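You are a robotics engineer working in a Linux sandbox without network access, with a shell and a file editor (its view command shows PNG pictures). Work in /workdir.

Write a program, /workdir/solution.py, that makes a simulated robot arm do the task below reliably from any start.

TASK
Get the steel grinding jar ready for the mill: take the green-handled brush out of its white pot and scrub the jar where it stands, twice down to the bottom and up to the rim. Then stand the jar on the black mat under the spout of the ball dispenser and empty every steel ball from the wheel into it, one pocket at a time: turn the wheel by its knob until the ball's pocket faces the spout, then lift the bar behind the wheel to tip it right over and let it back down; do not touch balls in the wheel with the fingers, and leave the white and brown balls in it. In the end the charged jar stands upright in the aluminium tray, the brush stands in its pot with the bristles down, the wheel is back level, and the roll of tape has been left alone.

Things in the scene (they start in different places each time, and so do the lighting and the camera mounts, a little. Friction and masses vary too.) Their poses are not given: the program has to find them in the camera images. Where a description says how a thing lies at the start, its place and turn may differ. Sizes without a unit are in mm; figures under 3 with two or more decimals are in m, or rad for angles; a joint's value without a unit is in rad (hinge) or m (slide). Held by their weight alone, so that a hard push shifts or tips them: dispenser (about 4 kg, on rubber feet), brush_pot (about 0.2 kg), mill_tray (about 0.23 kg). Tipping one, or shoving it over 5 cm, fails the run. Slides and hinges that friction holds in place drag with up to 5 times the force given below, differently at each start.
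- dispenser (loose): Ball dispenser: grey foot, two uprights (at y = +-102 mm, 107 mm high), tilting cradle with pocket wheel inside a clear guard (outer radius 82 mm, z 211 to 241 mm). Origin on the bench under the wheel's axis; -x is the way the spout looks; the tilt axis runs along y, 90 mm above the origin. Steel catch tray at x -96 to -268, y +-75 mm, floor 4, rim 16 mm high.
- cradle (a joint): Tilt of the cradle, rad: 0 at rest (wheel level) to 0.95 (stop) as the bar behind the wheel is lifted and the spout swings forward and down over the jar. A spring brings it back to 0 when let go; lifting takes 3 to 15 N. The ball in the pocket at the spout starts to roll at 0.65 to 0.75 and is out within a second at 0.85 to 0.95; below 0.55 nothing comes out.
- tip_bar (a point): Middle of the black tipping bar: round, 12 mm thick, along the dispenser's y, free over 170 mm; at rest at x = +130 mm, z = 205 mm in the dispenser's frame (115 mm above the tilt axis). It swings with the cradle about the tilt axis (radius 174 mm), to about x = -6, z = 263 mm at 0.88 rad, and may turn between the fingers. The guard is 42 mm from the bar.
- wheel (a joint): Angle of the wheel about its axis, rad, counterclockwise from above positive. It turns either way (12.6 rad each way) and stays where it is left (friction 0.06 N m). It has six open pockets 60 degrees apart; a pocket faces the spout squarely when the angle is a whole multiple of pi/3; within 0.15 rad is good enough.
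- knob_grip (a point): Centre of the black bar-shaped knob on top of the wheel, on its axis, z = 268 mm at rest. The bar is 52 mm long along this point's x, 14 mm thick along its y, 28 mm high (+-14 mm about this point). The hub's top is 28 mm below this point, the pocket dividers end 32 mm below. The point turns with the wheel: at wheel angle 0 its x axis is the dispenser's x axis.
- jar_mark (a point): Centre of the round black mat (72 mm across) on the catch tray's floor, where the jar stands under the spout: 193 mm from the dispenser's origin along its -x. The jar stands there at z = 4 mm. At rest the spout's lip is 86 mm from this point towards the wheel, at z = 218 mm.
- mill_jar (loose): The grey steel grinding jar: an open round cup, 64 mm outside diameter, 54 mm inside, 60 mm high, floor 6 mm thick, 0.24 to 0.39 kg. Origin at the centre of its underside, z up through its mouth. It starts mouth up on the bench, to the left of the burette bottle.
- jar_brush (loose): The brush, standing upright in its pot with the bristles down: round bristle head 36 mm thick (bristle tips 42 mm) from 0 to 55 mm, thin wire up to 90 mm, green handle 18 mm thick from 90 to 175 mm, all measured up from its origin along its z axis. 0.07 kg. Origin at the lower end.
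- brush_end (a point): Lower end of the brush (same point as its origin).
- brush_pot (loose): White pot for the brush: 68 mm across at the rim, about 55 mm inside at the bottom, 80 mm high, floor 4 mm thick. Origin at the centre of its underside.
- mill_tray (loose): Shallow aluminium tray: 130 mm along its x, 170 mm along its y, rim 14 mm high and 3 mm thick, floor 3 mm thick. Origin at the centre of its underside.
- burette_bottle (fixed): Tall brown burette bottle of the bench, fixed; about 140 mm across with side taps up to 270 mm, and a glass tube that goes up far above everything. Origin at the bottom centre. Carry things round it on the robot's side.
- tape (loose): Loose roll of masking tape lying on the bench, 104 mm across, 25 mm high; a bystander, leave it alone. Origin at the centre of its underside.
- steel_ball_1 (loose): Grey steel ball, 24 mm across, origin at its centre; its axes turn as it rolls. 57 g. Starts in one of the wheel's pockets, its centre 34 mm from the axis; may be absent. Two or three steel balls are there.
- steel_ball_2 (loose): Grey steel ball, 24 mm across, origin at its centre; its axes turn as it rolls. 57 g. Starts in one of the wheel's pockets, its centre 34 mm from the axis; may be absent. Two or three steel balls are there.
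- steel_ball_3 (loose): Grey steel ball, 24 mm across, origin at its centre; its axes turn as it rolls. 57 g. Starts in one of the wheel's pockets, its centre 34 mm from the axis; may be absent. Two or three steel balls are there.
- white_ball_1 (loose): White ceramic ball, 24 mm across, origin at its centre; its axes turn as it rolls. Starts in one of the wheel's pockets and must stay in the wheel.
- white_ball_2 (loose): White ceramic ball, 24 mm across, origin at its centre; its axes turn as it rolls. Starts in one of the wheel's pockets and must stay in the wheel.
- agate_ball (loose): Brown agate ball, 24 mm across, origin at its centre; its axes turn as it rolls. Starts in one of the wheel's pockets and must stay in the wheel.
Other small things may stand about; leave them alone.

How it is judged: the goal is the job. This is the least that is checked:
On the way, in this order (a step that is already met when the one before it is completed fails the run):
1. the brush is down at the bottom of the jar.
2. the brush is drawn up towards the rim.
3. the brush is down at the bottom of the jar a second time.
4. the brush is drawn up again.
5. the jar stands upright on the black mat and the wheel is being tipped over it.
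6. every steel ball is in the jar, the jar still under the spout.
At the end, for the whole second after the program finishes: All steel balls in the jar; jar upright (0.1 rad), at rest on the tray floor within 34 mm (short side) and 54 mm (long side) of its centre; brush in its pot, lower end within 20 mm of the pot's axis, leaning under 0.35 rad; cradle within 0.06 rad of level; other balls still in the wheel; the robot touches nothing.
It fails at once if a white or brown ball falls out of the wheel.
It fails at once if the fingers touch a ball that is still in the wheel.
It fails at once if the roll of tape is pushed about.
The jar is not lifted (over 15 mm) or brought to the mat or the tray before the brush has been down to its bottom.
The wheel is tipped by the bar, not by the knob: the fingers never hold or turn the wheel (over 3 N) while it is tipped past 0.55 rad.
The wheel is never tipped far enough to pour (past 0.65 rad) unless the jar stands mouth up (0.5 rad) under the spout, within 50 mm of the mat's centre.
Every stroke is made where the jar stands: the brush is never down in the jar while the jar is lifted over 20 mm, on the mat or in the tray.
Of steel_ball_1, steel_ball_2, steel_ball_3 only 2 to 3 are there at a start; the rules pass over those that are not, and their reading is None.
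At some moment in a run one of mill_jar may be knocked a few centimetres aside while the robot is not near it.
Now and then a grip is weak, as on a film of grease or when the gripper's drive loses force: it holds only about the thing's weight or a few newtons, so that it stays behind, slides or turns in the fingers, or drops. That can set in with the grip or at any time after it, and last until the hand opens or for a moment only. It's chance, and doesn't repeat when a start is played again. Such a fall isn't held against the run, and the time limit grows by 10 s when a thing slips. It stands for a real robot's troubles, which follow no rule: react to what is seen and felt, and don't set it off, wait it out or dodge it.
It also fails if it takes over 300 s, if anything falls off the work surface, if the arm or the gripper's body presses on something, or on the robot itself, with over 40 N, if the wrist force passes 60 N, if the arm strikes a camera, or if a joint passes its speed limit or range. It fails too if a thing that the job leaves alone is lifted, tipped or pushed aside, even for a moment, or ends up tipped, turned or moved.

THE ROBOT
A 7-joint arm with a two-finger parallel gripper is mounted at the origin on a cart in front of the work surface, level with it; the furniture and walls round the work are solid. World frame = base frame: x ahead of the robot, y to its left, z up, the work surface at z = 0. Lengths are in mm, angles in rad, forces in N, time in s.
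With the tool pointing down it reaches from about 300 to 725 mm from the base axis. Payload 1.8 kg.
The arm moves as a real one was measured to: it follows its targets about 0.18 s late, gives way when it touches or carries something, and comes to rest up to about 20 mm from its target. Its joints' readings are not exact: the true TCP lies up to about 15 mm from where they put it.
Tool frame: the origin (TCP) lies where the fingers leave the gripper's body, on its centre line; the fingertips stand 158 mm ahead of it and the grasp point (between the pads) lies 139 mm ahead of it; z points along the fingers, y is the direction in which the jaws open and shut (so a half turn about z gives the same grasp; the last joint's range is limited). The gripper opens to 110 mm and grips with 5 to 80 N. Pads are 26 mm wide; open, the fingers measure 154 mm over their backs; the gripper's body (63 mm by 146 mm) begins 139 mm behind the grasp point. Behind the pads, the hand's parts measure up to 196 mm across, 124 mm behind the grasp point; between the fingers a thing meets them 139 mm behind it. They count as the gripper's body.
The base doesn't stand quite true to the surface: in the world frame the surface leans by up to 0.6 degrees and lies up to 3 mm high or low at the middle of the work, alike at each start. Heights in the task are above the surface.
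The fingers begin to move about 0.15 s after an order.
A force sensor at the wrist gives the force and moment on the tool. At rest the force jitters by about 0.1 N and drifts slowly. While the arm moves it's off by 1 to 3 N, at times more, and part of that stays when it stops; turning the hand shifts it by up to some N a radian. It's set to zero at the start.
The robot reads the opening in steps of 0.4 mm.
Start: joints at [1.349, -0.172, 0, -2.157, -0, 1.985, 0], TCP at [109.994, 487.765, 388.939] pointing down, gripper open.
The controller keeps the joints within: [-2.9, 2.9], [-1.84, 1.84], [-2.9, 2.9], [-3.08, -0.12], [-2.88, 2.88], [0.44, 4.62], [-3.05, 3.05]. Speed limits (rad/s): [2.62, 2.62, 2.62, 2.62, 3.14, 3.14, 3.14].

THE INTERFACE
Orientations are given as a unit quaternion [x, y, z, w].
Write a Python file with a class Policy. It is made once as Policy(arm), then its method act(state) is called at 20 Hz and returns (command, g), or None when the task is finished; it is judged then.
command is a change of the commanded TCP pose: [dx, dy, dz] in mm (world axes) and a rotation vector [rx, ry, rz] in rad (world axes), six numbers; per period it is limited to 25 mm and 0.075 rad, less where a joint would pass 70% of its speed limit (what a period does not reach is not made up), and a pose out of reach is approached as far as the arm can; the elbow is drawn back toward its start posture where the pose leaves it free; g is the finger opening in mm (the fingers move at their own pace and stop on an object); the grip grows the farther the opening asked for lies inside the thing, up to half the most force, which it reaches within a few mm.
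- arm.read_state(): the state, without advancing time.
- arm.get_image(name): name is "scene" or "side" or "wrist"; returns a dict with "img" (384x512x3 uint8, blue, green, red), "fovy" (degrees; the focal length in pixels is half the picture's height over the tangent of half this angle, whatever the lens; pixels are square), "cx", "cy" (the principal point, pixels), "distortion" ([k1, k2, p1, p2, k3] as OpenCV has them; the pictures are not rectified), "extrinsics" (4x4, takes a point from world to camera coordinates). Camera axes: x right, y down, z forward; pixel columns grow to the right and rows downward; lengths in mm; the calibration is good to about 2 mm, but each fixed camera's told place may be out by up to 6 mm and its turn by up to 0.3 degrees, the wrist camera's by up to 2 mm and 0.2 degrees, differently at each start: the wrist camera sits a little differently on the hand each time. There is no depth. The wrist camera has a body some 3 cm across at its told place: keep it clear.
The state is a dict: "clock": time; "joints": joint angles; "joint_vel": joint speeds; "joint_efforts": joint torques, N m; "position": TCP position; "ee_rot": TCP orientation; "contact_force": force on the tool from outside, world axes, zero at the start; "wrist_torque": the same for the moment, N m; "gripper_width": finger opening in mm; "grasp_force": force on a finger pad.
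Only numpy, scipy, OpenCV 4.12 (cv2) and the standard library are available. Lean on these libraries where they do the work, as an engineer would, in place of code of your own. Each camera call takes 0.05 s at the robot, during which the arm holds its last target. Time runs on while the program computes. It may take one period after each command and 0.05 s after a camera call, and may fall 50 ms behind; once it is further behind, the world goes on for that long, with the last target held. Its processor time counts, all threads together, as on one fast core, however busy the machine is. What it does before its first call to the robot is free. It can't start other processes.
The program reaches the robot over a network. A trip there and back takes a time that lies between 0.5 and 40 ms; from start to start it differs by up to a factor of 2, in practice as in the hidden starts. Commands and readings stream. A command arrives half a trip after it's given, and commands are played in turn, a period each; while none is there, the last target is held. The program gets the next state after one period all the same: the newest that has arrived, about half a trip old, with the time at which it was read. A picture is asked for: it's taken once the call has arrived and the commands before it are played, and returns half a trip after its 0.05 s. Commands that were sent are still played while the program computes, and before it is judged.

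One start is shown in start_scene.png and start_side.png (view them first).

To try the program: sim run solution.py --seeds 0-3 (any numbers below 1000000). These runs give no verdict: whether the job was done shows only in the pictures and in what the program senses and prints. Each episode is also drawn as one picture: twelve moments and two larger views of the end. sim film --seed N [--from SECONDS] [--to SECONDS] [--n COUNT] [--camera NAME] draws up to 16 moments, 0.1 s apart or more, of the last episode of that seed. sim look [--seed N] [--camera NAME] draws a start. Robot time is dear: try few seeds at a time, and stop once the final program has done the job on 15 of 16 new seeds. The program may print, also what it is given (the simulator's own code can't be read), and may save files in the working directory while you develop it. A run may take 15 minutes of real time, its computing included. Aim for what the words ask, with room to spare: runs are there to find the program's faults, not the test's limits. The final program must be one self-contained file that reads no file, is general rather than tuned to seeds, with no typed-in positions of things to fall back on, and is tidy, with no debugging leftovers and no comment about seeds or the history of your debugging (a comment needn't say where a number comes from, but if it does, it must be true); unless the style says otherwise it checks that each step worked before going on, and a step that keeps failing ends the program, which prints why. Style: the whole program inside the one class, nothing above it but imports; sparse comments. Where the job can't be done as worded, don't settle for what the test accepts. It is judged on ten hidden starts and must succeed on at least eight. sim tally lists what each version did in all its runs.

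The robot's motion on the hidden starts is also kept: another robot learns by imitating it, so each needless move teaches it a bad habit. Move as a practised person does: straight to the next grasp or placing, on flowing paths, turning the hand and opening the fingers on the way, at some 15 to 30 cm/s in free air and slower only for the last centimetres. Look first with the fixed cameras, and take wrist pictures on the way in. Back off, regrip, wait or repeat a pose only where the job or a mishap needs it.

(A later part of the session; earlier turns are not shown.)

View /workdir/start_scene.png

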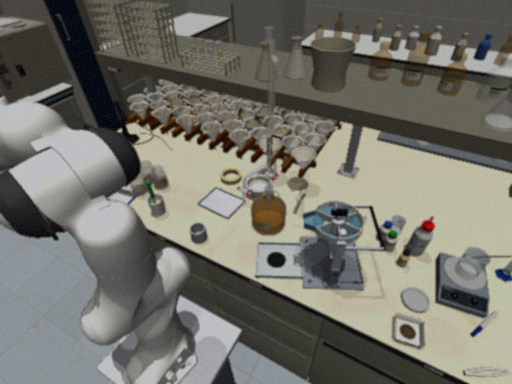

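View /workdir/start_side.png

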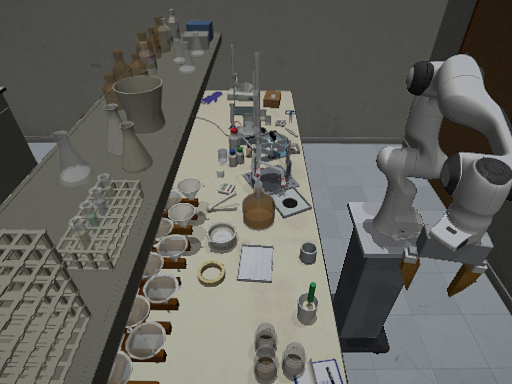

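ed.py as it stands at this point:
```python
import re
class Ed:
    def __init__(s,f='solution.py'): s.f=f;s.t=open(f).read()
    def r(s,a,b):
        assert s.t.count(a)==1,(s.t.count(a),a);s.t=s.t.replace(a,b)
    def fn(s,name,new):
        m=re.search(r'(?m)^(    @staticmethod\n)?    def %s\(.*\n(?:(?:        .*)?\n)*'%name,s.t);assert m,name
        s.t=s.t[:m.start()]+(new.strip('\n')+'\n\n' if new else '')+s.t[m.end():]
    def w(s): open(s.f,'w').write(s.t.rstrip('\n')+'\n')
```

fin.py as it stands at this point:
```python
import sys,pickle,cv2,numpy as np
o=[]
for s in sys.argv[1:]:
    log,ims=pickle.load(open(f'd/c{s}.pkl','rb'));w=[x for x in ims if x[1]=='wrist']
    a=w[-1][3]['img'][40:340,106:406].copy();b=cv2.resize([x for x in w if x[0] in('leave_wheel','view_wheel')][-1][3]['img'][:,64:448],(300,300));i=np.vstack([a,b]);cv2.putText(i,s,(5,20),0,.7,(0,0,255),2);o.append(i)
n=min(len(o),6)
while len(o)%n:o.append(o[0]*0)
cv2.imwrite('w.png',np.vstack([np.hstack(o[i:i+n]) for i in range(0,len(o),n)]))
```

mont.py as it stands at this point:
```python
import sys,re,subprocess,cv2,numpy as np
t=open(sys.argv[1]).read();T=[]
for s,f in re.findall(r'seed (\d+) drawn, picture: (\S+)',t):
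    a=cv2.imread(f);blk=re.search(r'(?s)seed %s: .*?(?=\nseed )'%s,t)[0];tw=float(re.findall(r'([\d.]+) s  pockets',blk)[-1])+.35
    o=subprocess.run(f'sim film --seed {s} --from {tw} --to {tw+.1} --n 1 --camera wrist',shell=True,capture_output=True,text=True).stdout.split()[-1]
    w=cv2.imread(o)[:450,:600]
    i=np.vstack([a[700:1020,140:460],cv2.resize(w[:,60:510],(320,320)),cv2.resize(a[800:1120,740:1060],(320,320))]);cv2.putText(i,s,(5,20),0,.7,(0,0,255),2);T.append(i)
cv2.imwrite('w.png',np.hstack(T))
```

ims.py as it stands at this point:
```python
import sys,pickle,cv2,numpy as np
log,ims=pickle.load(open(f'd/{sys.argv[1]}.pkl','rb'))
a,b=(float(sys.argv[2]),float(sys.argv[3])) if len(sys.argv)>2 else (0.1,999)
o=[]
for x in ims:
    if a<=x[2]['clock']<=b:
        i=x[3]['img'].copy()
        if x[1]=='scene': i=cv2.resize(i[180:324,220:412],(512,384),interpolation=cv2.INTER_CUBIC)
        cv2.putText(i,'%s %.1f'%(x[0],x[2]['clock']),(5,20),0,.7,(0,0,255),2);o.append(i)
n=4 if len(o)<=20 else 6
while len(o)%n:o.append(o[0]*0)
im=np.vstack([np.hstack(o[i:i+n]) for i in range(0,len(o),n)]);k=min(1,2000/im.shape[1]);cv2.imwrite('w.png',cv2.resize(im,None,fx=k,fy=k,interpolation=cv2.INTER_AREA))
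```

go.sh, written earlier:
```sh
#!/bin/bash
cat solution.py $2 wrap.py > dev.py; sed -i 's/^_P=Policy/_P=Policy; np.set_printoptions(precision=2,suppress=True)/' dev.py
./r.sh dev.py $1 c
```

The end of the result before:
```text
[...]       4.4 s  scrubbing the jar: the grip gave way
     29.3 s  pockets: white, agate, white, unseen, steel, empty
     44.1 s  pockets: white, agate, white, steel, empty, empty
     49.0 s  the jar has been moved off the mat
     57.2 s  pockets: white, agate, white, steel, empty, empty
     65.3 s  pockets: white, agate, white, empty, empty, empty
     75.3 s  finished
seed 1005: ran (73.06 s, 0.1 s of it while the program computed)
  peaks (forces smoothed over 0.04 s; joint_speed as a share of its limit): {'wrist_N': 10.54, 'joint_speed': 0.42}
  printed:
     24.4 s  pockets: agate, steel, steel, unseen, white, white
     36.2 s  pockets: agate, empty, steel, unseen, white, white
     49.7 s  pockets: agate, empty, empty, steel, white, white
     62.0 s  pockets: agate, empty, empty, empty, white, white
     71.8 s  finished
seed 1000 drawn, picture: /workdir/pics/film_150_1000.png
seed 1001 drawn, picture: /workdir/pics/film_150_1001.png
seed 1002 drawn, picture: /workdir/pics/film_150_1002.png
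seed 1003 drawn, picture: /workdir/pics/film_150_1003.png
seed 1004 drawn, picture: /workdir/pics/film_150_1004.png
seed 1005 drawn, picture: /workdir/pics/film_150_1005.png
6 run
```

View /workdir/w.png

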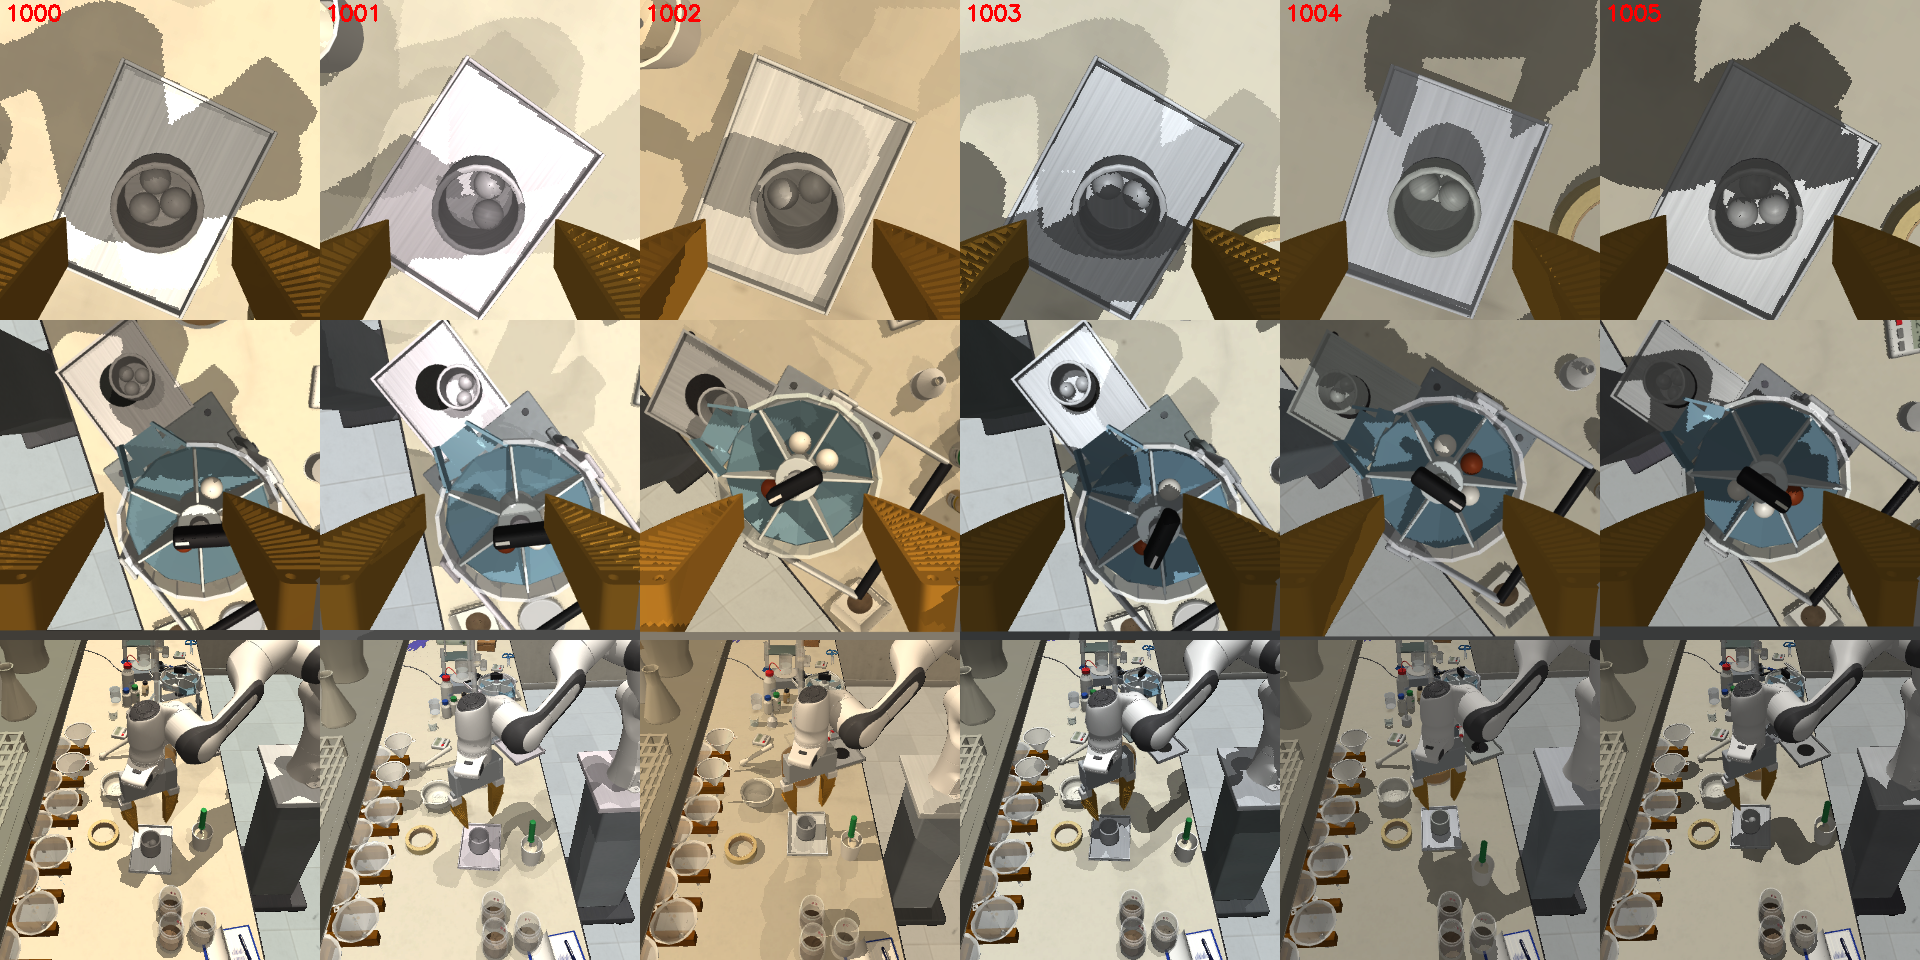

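```bash
cd /workdir && sim film --seed 1001 --from 47.2 --to 50.8 --n 4 --camera wrist | tee o.txt; cp $(awk '{print $2}' o.txt) w.png
```

View /workdir/w.png

```text
picture: /workdir/pics/part_16_1001.png
```

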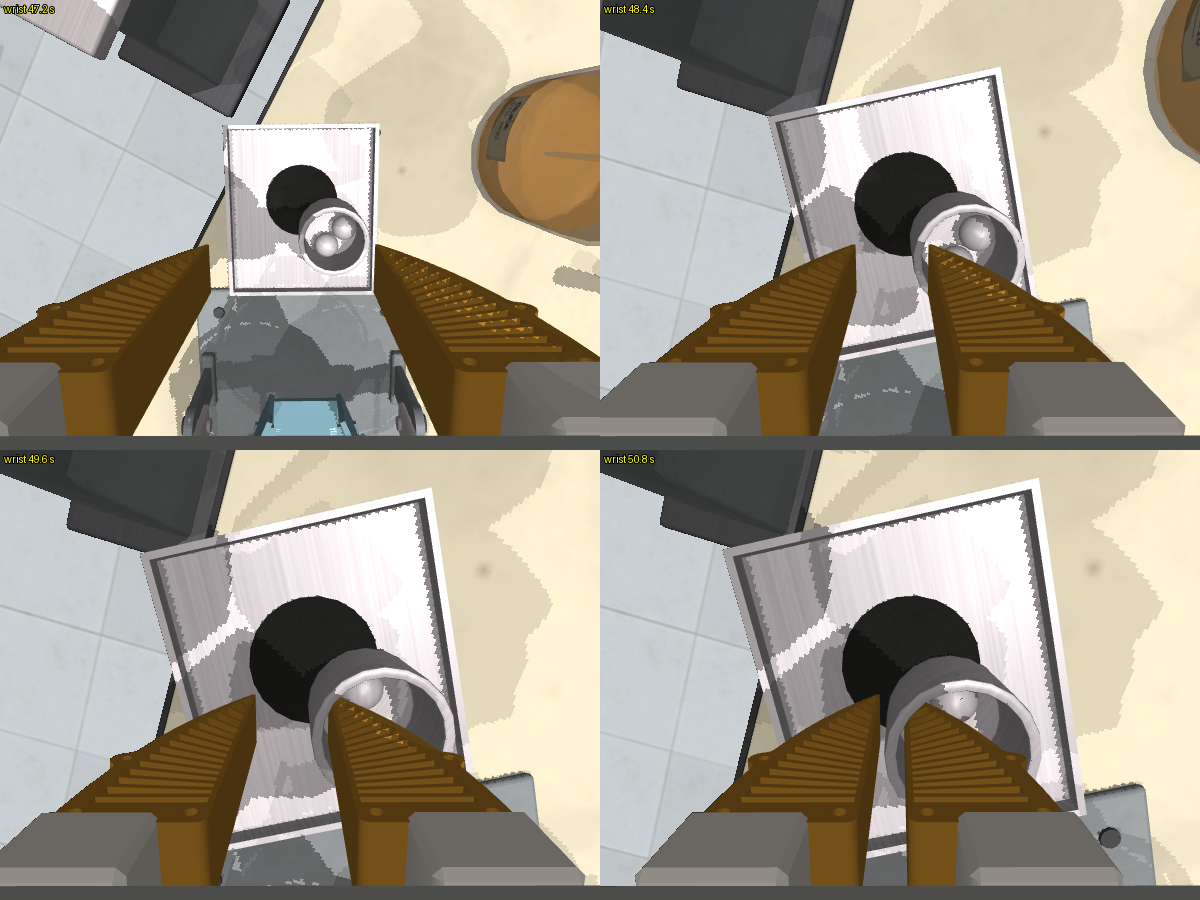

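```bash
cd /workdir && cat > e10.py <<'E'
from ed import Ed
e=Ed()
e.fn('visit_mat','''
    def visit_mat(self):
        """Comes down over the mat, finds the jar and puts in any ball that has missed it; True if one had."""
        self.opening = self.ROUND_GRIP.opening
        yield from self.move(self.over(-165, 335, np.pi))
        yield from self.move(self.over(-193, 270, np.pi))
        for tries in range(7):
            yield from self.move(self.over(-193, 160, np.pi), 200)
            if tries:
                self.opening = self.ROUND_GRIP.opening
                yield from self.arrive(10)
            ball = yield from self.stray_ball()
            if ball is None:
                return tries > 0
            self.say("a ball has missed the jar")
            try:
                yield from self.fetch_ball(ball)
            except self.Mishap as reason:
                self.say(f"fetching the ball: {reason}")
                self.held, self.servo, self.opening = None, np.eye(6), 40.0
            yield from self.move(self.goal + max(0, 125 - self.goal[2]) * self.UP, self.MEDIUM)
        raise RuntimeError("a ball that missed the jar cannot be put into it")

    def stray_ball(self):
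        """Where a ball lies on the catch tray, or None; unlike the hand's shadow, it stays put for a second look."""
        view = self.look("wrist")
        self.locate_jar(view, "xy", np.inf)
        ball, match = self.spot_ball(view, [-11, 0], [78, 66], 1.5)
        if match < (0.5 if self.off_mat() else 0.58) or not self.pours.any():
            return None
        yield from self.move(self.over(-193, 135, np.pi), self.MEDIUM)
        yield from self.arrive(15)
        ball, match = self.spot_ball(self.look("wrist"), self.relative(ball, self.mat)[:2], [8, 8], 1)
        return ball if match > 0.5 else None
''')
e.r('''    def spot_ball(self, view, offsets):
        """The most ball-like place on the catch tray, among offsets from the mat, and its match."""
''','''    def spot_ball(self, view, offset, reach, step):
        """The most ball-like place within reach of an offset from the mat, and its match."""
''')
e.r('''self.placed(offsets + [0, 0, 16, 0], self.mat)[0]''','''self.placed(self.grid([*offset, 16], [*reach, 0], [step] * 3), self.mat)[0]''')
e.r('''        seen, match = self.spot_ball(self.look("wrist"), self.grid([x, y, 0, 0], [10, 10, 0, 0], [0.5, 0.5, 1, 1]))
        grasp = self.pose(seen if match > 0.35 else ball, yaw, pitch)
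''','''        ball, match = self.spot_ball(self.look("wrist"), [x, y], [10, 10], 0.5)
        if match < 0.4:
            raise self.Mishap("it is not where it was seen")
        grasp = self.pose(ball, yaw, pitch)
''')
e.r('''        turns = np.linspace(-0.7, 0.7, 15) if abs(y) < 48 else np.sign(x * y) * np.linspace(0.7, 1, 4)
''','''        widest = 1.5 if -48 < x < 70 else 0.7
        turns = np.linspace(-widest, widest, 21) if abs(y) < 48 else np.sign(x * y) * np.linspace(0.7, 1, 4)
''')
e.r('''        places = places[np.linalg.norm(places[:, :2] - self.jar[:2], axis=1) > 41]
        facing''','''        facing''')
e.r('''        matches = self.match(view, outline, np.c_[places, 0 * places[:, 0]])
''','''        matches = self.match(view, outline, np.c_[places, 0 * places[:, 0]])
        matches *= np.linalg.norm(places[:, :2] - self.jar[:2], axis=1) > 41
''')
e.w()
E
python3 e10.py; python3 -m pyflakes solution.py; awk 'length>120' solution.py; ./go.sh 40,44,45 inj_miss.py; python3 fin.py 40 44 45
```

View /workdir/w.png

```text
seed 40: ran (97.02 s, 0.11 s of it while the program computed)
  peaks (forces smoothed over 0.04 s; joint_speed as a share of its limit): {'wrist_N': 12.82, 'joint_speed': 0.42}
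  printed:
    INJECT dir 1.2045078779719205
     23.9 s  pockets: white, steel, steel, unseen, white, steel
     37.1 s  pockets: white, empty, steel, agate, white, steel
     46.3 s  a ball has missed the jar
     53.1 s  the jar has been moved off the mat
     61.2 s  pockets: white, empty, steel, agate, white, steel
     72.4 s  pockets: white, empty, empty, agate, white, steel
     85.5 s  pockets: white, empty, empty, agate, white, empty
     95.7 s  finished
    TAG 27650459_4953
seed 44: ran (81.02 s, 0.11 s of it while the program computed)
  peaks (forces smoothed over 0.04 s; joint_speed as a share of its limit): {'wrist_N': 15.53, 'joint_speed': 0.4}
  printed:
    INJECT dir 5.249287604237125
     24.2 s  pockets: empty, white, steel, unseen, agate, white
     38.2 s  pockets: empty, white, empty, steel, agate, white
     45.5 s  a ball has missed the jar
     52.1 s  the jar has been moved off the mat
     60.7 s  pockets: empty, white, empty, steel, agate, white
     69.3 s  pockets: empty, white, empty, empty, agate, white
     79.7 s  finished
    TAG 27630547_4954
seed 45: ran (87.89 s, 0.11 s of it while the program computed)
  peaks (forces smoothed over 0.04 s; joint_speed as a share of its limit): {'wrist_N': 14.21, 'joint_speed': 0.42}
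  printed:
    INJECT dir 1.9389767169871774
     27.2 s  pockets: white, steel, empty, unseen, white, agate
     39.5 s  pockets: white, empty, empty, steel, white, agate
     47.7 s  a ball has missed the jar
     51.0 s  fetching the ball: the fingers closed to 15 mm on a thing of 24 mm
     53.2 s  a ball has missed the jar
     60.0 s  the jar has been moved off the mat
     68.0 s  pockets: white, empty, empty, steel, white, agate
     76.6 s  pockets: white, empty, empty, empty, white, agate
     86.6 s  finished
    TAG 27604451_4956
seed 40 drawn, picture: /workdir/pics/film_153_40.png
seed 44 drawn, picture: /workdir/pics/film_153_44.png
seed 45 drawn, picture: /workdir/pics/film_153_45.png
3 run
```

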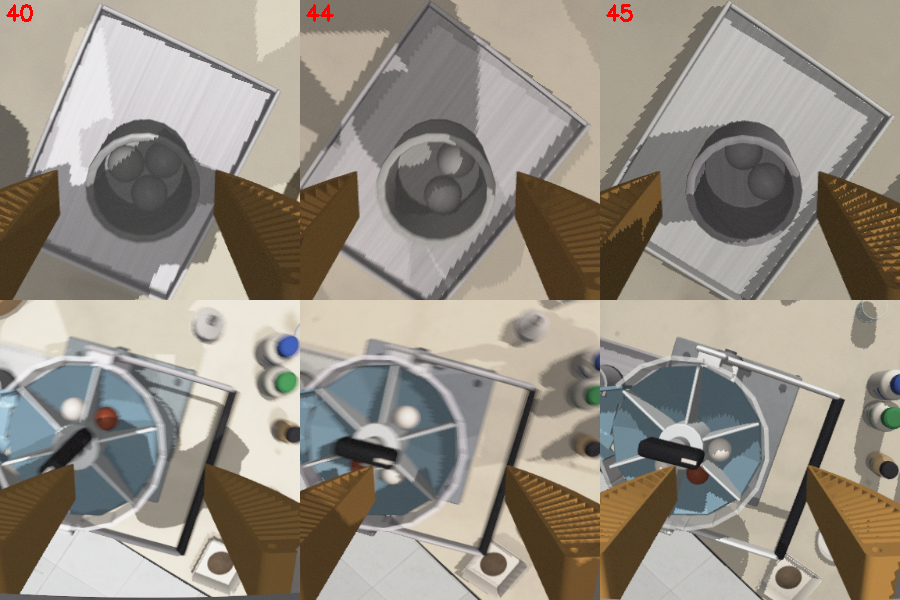

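```bash
cd /workdir && md5sum solution.py && sim run solution.py --seeds 2000-2005 > f1.log 2>&1; grep -v drawn f1.log; python3 mont.py f1.log
```

View /workdir/w.png

```text
917a453d1c1828dda11cfd0143ea8603  solution.py
seed 2000: ran (15.85 s, 0.12 s of it while the program computed)
  peaks (forces smoothed over 0.04 s; joint_speed as a share of its limit): {'wrist_N': 14.8, 'joint_speed': 0.29}
  printed:
      7.2 s  the brush did not reach the floor
      8.8 s  the brush did not reach the floor
     10.8 s  the brush did not reach the floor
     13.1 s  the brush did not reach the floor
     14.6 s  giving up: the brush does not go into its cup
seed 2001: ran (58.55 s, 0.08 s of it while the program computed)
  peaks (forces smoothed over 0.04 s; joint_speed as a share of its limit): {'wrist_N': 11.99, 'joint_speed': 0.43}
  printed:
     24.2 s  pockets: steel, empty, white, unseen, steel, agate
     34.1 s  pockets: unseen, empty, white, white, steel, agate
     47.1 s  pockets: empty, empty, white, white, empty, agate
     57.2 s  finished
seed 2002: ran (79.35 s, 0.11 s of it while the program computed)
  peaks (forces smoothed over 0.04 s; joint_speed as a share of its limit): {'wrist_N': 12.78, 'joint_speed': 0.42}
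  printed:
     17.5 s  standing the jar on the mat: the grip gave way
     26.2 s  pockets: white, agate, steel, unseen, steel, white
     40.8 s  pockets: white, agate, steel, unseen, empty, white
     55.5 s  pockets: white, agate, empty, steel, empty, white
     68.0 s  pockets: white, agate, empty, empty, empty, white
     78.0 s  finished
seed 2003: ran (62.22 s, 0.12 s of it while the program computed)
  peaks (forces smoothed over 0.04 s; joint_speed as a share of its limit): {'wrist_N': 12.18, 'joint_speed': 0.42}
  printed:
     24.2 s  pockets: white, agate, steel, unseen, white, empty
     38.6 s  pockets: white, agate, empty, steel, white, empty
     50.8 s  pockets: white, agate, empty, empty, white, empty
     60.9 s  finished
seed 2004: ran (58.12 s, 0.11 s of it while the program computed)
  peaks (forces smoothed over 0.04 s; joint_speed as a share of its limit): {'wrist_N': 8.55, 'joint_speed': 0.43}
  printed:
     24.9 s  pockets: steel, empty, white, unseen, white, steel
     34.8 s  pockets: unseen, empty, white, agate, white, steel
     47.0 s  pockets: empty, empty, white, agate, white, empty
     56.8 s  finished
seed 2005: ran (79.86 s, 0.11 s of it while the program computed)
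  peaks (forces smoothed over 0.04 s; joint_speed as a share of its limit): {'wrist_N': 16.92, 'joint_speed': 0.44}
  printed:
     24.1 s  pockets: empty, white, steel, unseen, agate, steel
     39.4 s  pockets: empty, white, empty, white, agate, steel
     52.1 s  the jar has been moved off the mat
     60.2 s  pockets: empty, white, empty, white, agate, steel
     68.8 s  pockets: empty, white, empty, white, agate, empty
     78.6 s  finished
6 run
Traceback (most recent call last):
  File "/workdir/mont.py", line 4, in <module>
    a=cv2.imread(f);blk=re.search(r'(?s)seed %s: .*?(?=\nseed )'%s,t)[0];tw=float(re.findall(r'([\d.]+) s  pockets',blk)[-1])+.35
                                                                                  ~~~~~~~~~~~~~~~~~~~~~~~~~~~~~~~~~~~~~~^^^^
IndexError: list index out of range
```

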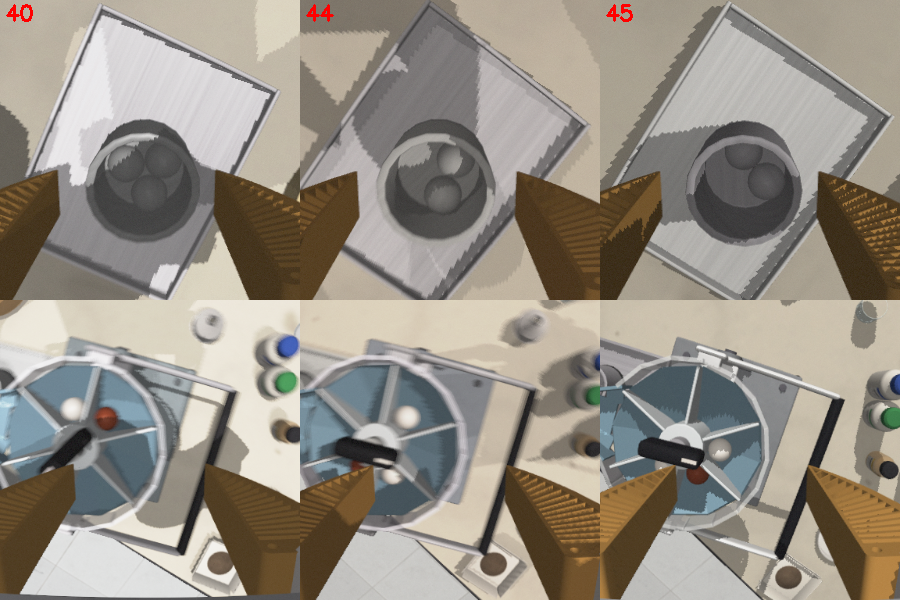

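```bash
cd /workdir && cp f1.log f1_2000.log; cat > inj_log.py <<'E'

class Policy(Policy):
    def locate_jar(s,view,free,within):
        j=s.jar.copy();r=super().locate_jar(view,free,within);s.say(f'jar {s.jar} moved {s.jar-j} {r} m={s.match(view,s.jar_outline(view,s.jar),s.jar)}');return r
    def check_brush(s):
        v=yield from super().check_brush();s.say(f'carried {s.carried} pot {s.pot} shift {s.shift}');return v
    def touch_down(s,t):
        r=yield from super().touch_down(t);s.say(f'touch {r} {s.hand()-t}');return r
E
sed -i 's/    a=cv2.imread(f);blk=\(.*\);tw=/    a=cv2.imread(f);blk=\1\n    if "pockets" not in blk: continue\n    tw=/' mont.py; python3 mont.py f1_2000.log; cp w.png w2.png; ./go.sh 2000 inj_log.py; python3 ims.py c2000
```

View /workdir/w.png

```text
seed 2000: ran (19.72 s, 0.11 s of it while the program computed)
  peaks (forces smoothed over 0.04 s; joint_speed as a share of its limit): {'wrist_N': 13.62, 'joint_speed': 0.29}
  printed:
      4.5 s  carried (array([  5.31,  -9.93, 139.11]), array([-0.07,  0.05, -1.  ])) pot [406.11 294.48   1.7    0.  ] shift [ 8.6  -1.09  1.7   0.  ]
      6.1 s  carried (array([ 32.98,  -9.55, 140.07]), array([-0.25,  0.05, -0.97])) pot [406.11 294.48   1.7    0.  ] shift [ 8.6  -1.09  1.7   0.  ]
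      6.1 s  jar [460.46  86.69   1.7    0.  ] moved [4.59 4.93 0.   0.  ] False m=[0.]
      6.7 s  carried (array([  3.04,  -9.34, 139.33]), array([-0.06,  0.05, -1.  ])) pot [406.11 294.48   1.7    0.  ] shift [ 8.6  -1.09  1.7   0.  ]
      6.7 s  jar [453.51  79.65   1.7    0.  ] moved [-6.94 -7.04  0.    0.  ] True m=[0.28]
      8.2 s  touch True [ 1.79 -1.29 52.62 -0.    0.   -0.01]
      8.2 s  the brush did not reach the floor
      8.8 s  carried (array([ 34.65,  -9.18, 139.82]), array([-0.26,  0.05, -0.96])) pot [406.11 294.48   1.7    0.  ] shift [ 8.6  -1.09  1.7   0.  ]
      8.8 s  jar [454.62  86.23   1.7    0.  ] moved [1.11 6.58 0.   0.  ] False m=[0.07]
      9.4 s  carried (array([  7.65,  -9.87, 139.66]), array([-0.09,  0.05, -0.99])) pot [406.11 294.48   1.7    0.  ] shift [ 8.6  -1.09  1.7   0.  ]
      9.4 s  jar [452.36  82.23   1.7    0.  ] moved [-2.26 -4.    0.    0.  ] True m=[0.24]
     10.9 s  touch True [ 2.75  1.83 52.76  0.    0.   -0.01]
     10.9 s  the brush did not reach the floor
     11.5 s  carried (array([ 33.32, -10.11, 139.57]), array([-0.25,  0.05, -0.97])) pot [406.11 294.48   1.7    0.  ] shift [ 8.6  -1.09  1.7   0.  ]
     11.5 s  jar [457.18  88.5    1.7    0.  ] moved [4.82 6.27 0.   0.  ] False m=[0.02]
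     12.1 s  carried (array([  6.72,  -9.81, 139.35]), array([-0.08,  0.05, -1.  ])) pot [406.11 294.48   1.7    0.  ] shift [ 8.6  -1.09  1.7   0.  ]
     12.1 s  jar [452.82  84.52   1.7    0.  ] moved [-4.37 -3.98  0.    0.  ] True m=[0.24]
     13.6 s  touch True [ 1.45  1.39 53.06  0.    0.   -0.01]
     13.6 s  the brush did not reach the floor
     14.2 s  carried (array([ 33.25,  -9.79, 139.47]), array([-0.25,  0.05, -0.97])) pot [406.11 294.48   1.7    0.  ] shift [ 8.6  -1.09  1.7   0.  ]
     14.2 s  jar [458.01  91.53   1.7    0.  ] moved [5.19 7.   0.   0.  ] False m=[0.04]
     14.8 s  carried (array([  7.1 , -10.25, 139.21]), array([-0.08,  0.05, -1.  ])) pot [406.11 294.48   1.7    0.  ] shift [ 8.6  -1.09  1.7   0.  ]
     14.8 s  jar [453.2   86.27   1.7    0.  ] moved [-4.81 -5.26  0.    0.  ] True m=[0.25]
     16.3 s  touch True [ 1.61  1.31 53.    0.    0.   -0.01]
     16.3 s  the brush did not reach the floor
     16.9 s  carried (array([ 33.15, -10.03, 139.38]), array([-0.25,  0.05, -0.97])) pot [406.11 294.48   1.7    0.  ] shift [ 8.6  -1.09  1.7   0.  ]
     16.9 s  jar [458.84  95.58   1.7    0.  ] moved [5.65 9.31 0.   0.  ] False m=[0.04]
     17.5 s  carried (array([  9.83, -10.27, 139.37]), array([-0.1 ,  0.05, -0.99])) pot [406.11 294.48   1.7    0.  ] shift [ 8.6  -1.09  1.7   0.  ]
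     17.5 s  jar [453.28  90.86   1.7    0.  ] moved [-5.56 -4.72  0.    0.  ] True m=[0.26]
     18.4 s  giving up: the brush does not go into its cup
    TAG 27993841_5233
seed 2000 drawn, picture: /workdir/pics/film_160_2000.png
1 run
```

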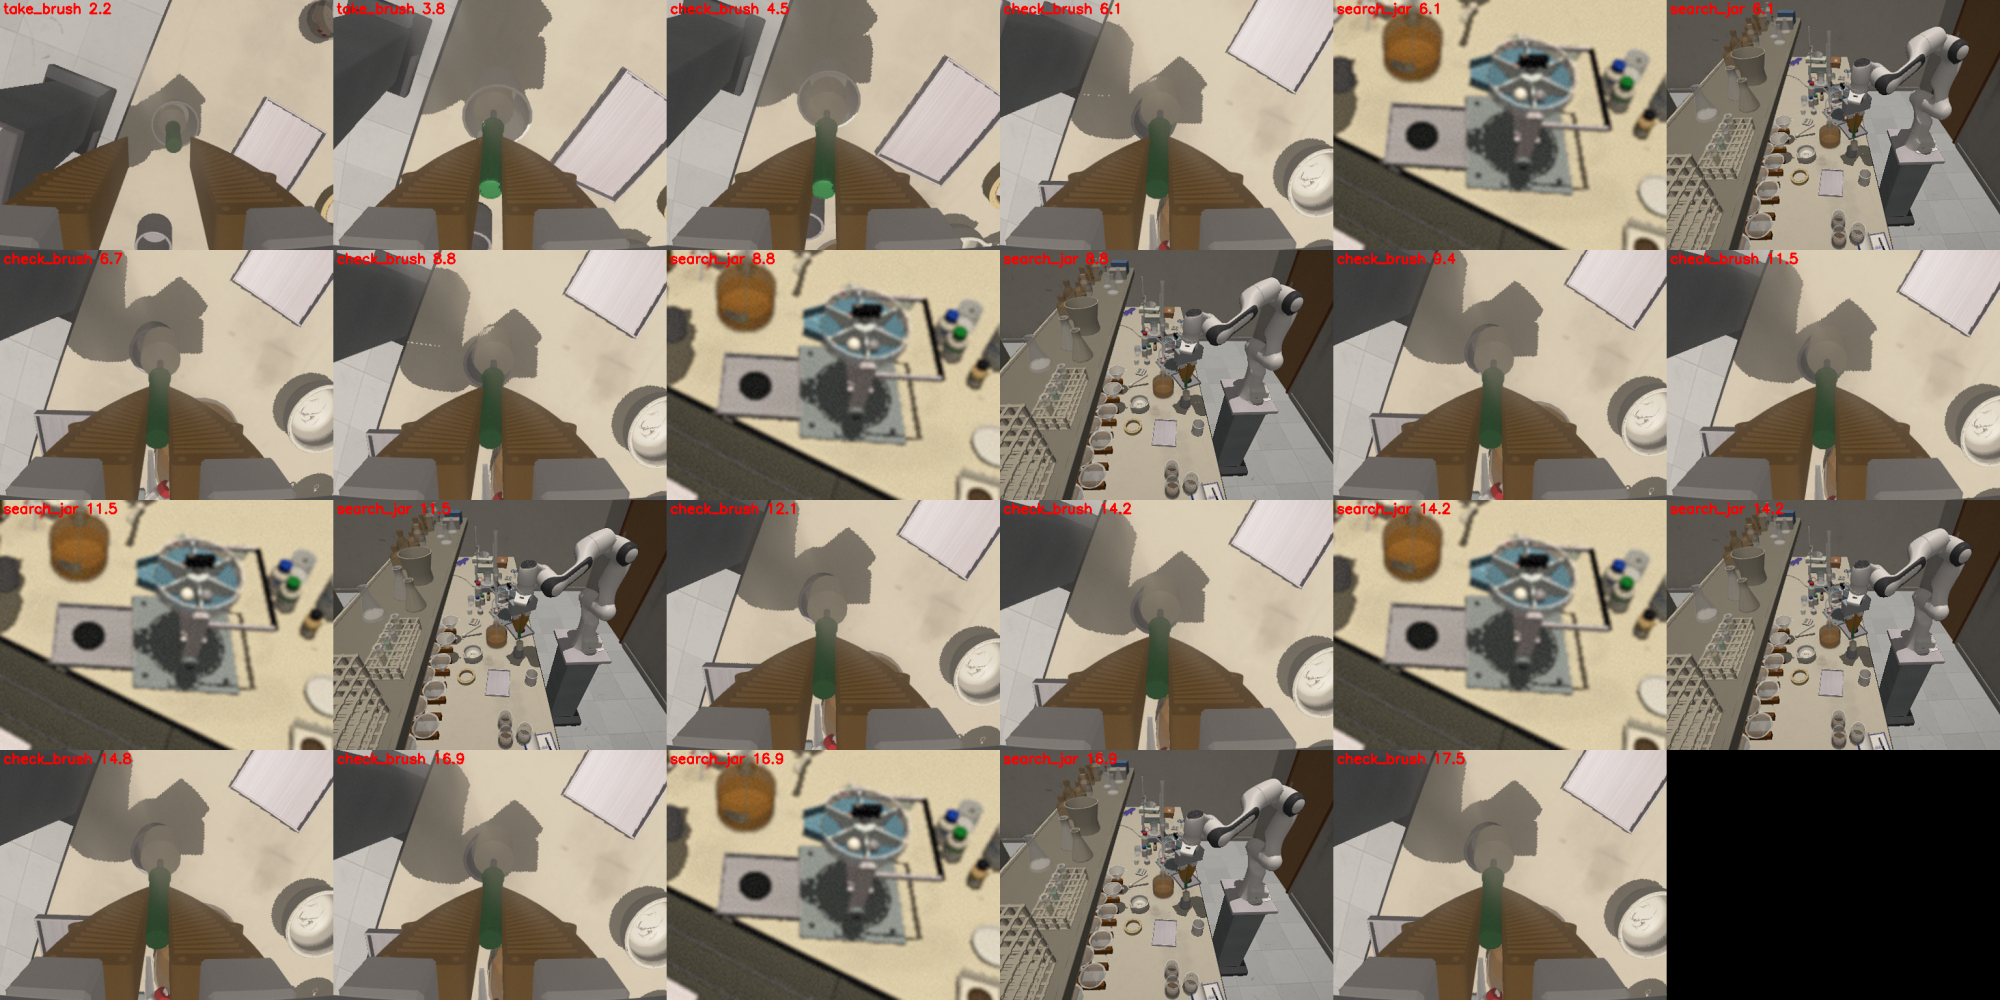

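```bash
cd /workdir && cat > t20.py <<'E'
import pickle,cv2,numpy as np
rows=[]
for s,idx in ((2000,(3,4,6,9)),(234,(3,4,6)),(214,(3,4,6))):
    log,ims=pickle.load(open(f'd/c{s}.pkl','rb'));W=[ims[i][3]['img'][140:320,186:306] for i in idx]
    for i in W:
        b,g,r=cv2.split(cv2.GaussianBlur(np.float32(i),(0,0),.7));m=(g>1.11*np.maximum(b,r)+3)
        e=np.clip(128+(g-np.maximum(b,r))*8,0,255);f=np.clip(128+(2*g-r-b)*3,0,255)
        rows.append(cv2.resize(np.vstack([i,cv2.merge([np.uint8(e)]*3),cv2.merge([np.uint8(m*255)]*3),cv2.merge([np.uint8((g-np.maximum(b,r)>1)*255)]*3)]),None,fx=1.6,fy=1.6,interpolation=cv2.INTER_NEAREST))
cv2.imwrite('t.png',np.hstack(rows))
log,ims=pickle.load(open('d/c2000.pkl','rb'));print(ims[6][3]['img'][160:230:4,243].tolist())
E
python3 t20.py
```

View /workdir/t.png

View /workdir/w2.png

```text
[[106, 121, 129], [104, 117, 125], [101, 116, 124], [89, 95, 101], [83, 90, 96], [79, 90, 90], [70, 92, 82], [73, 91, 84], [66, 86, 78], [66, 83, 74], [67, 86, 75], [64, 82, 72], [58, 79, 65], [59, 80, 66], [52, 73, 57], [55, 75, 60], [51, 73, 58], [53, 74, 55]]
```

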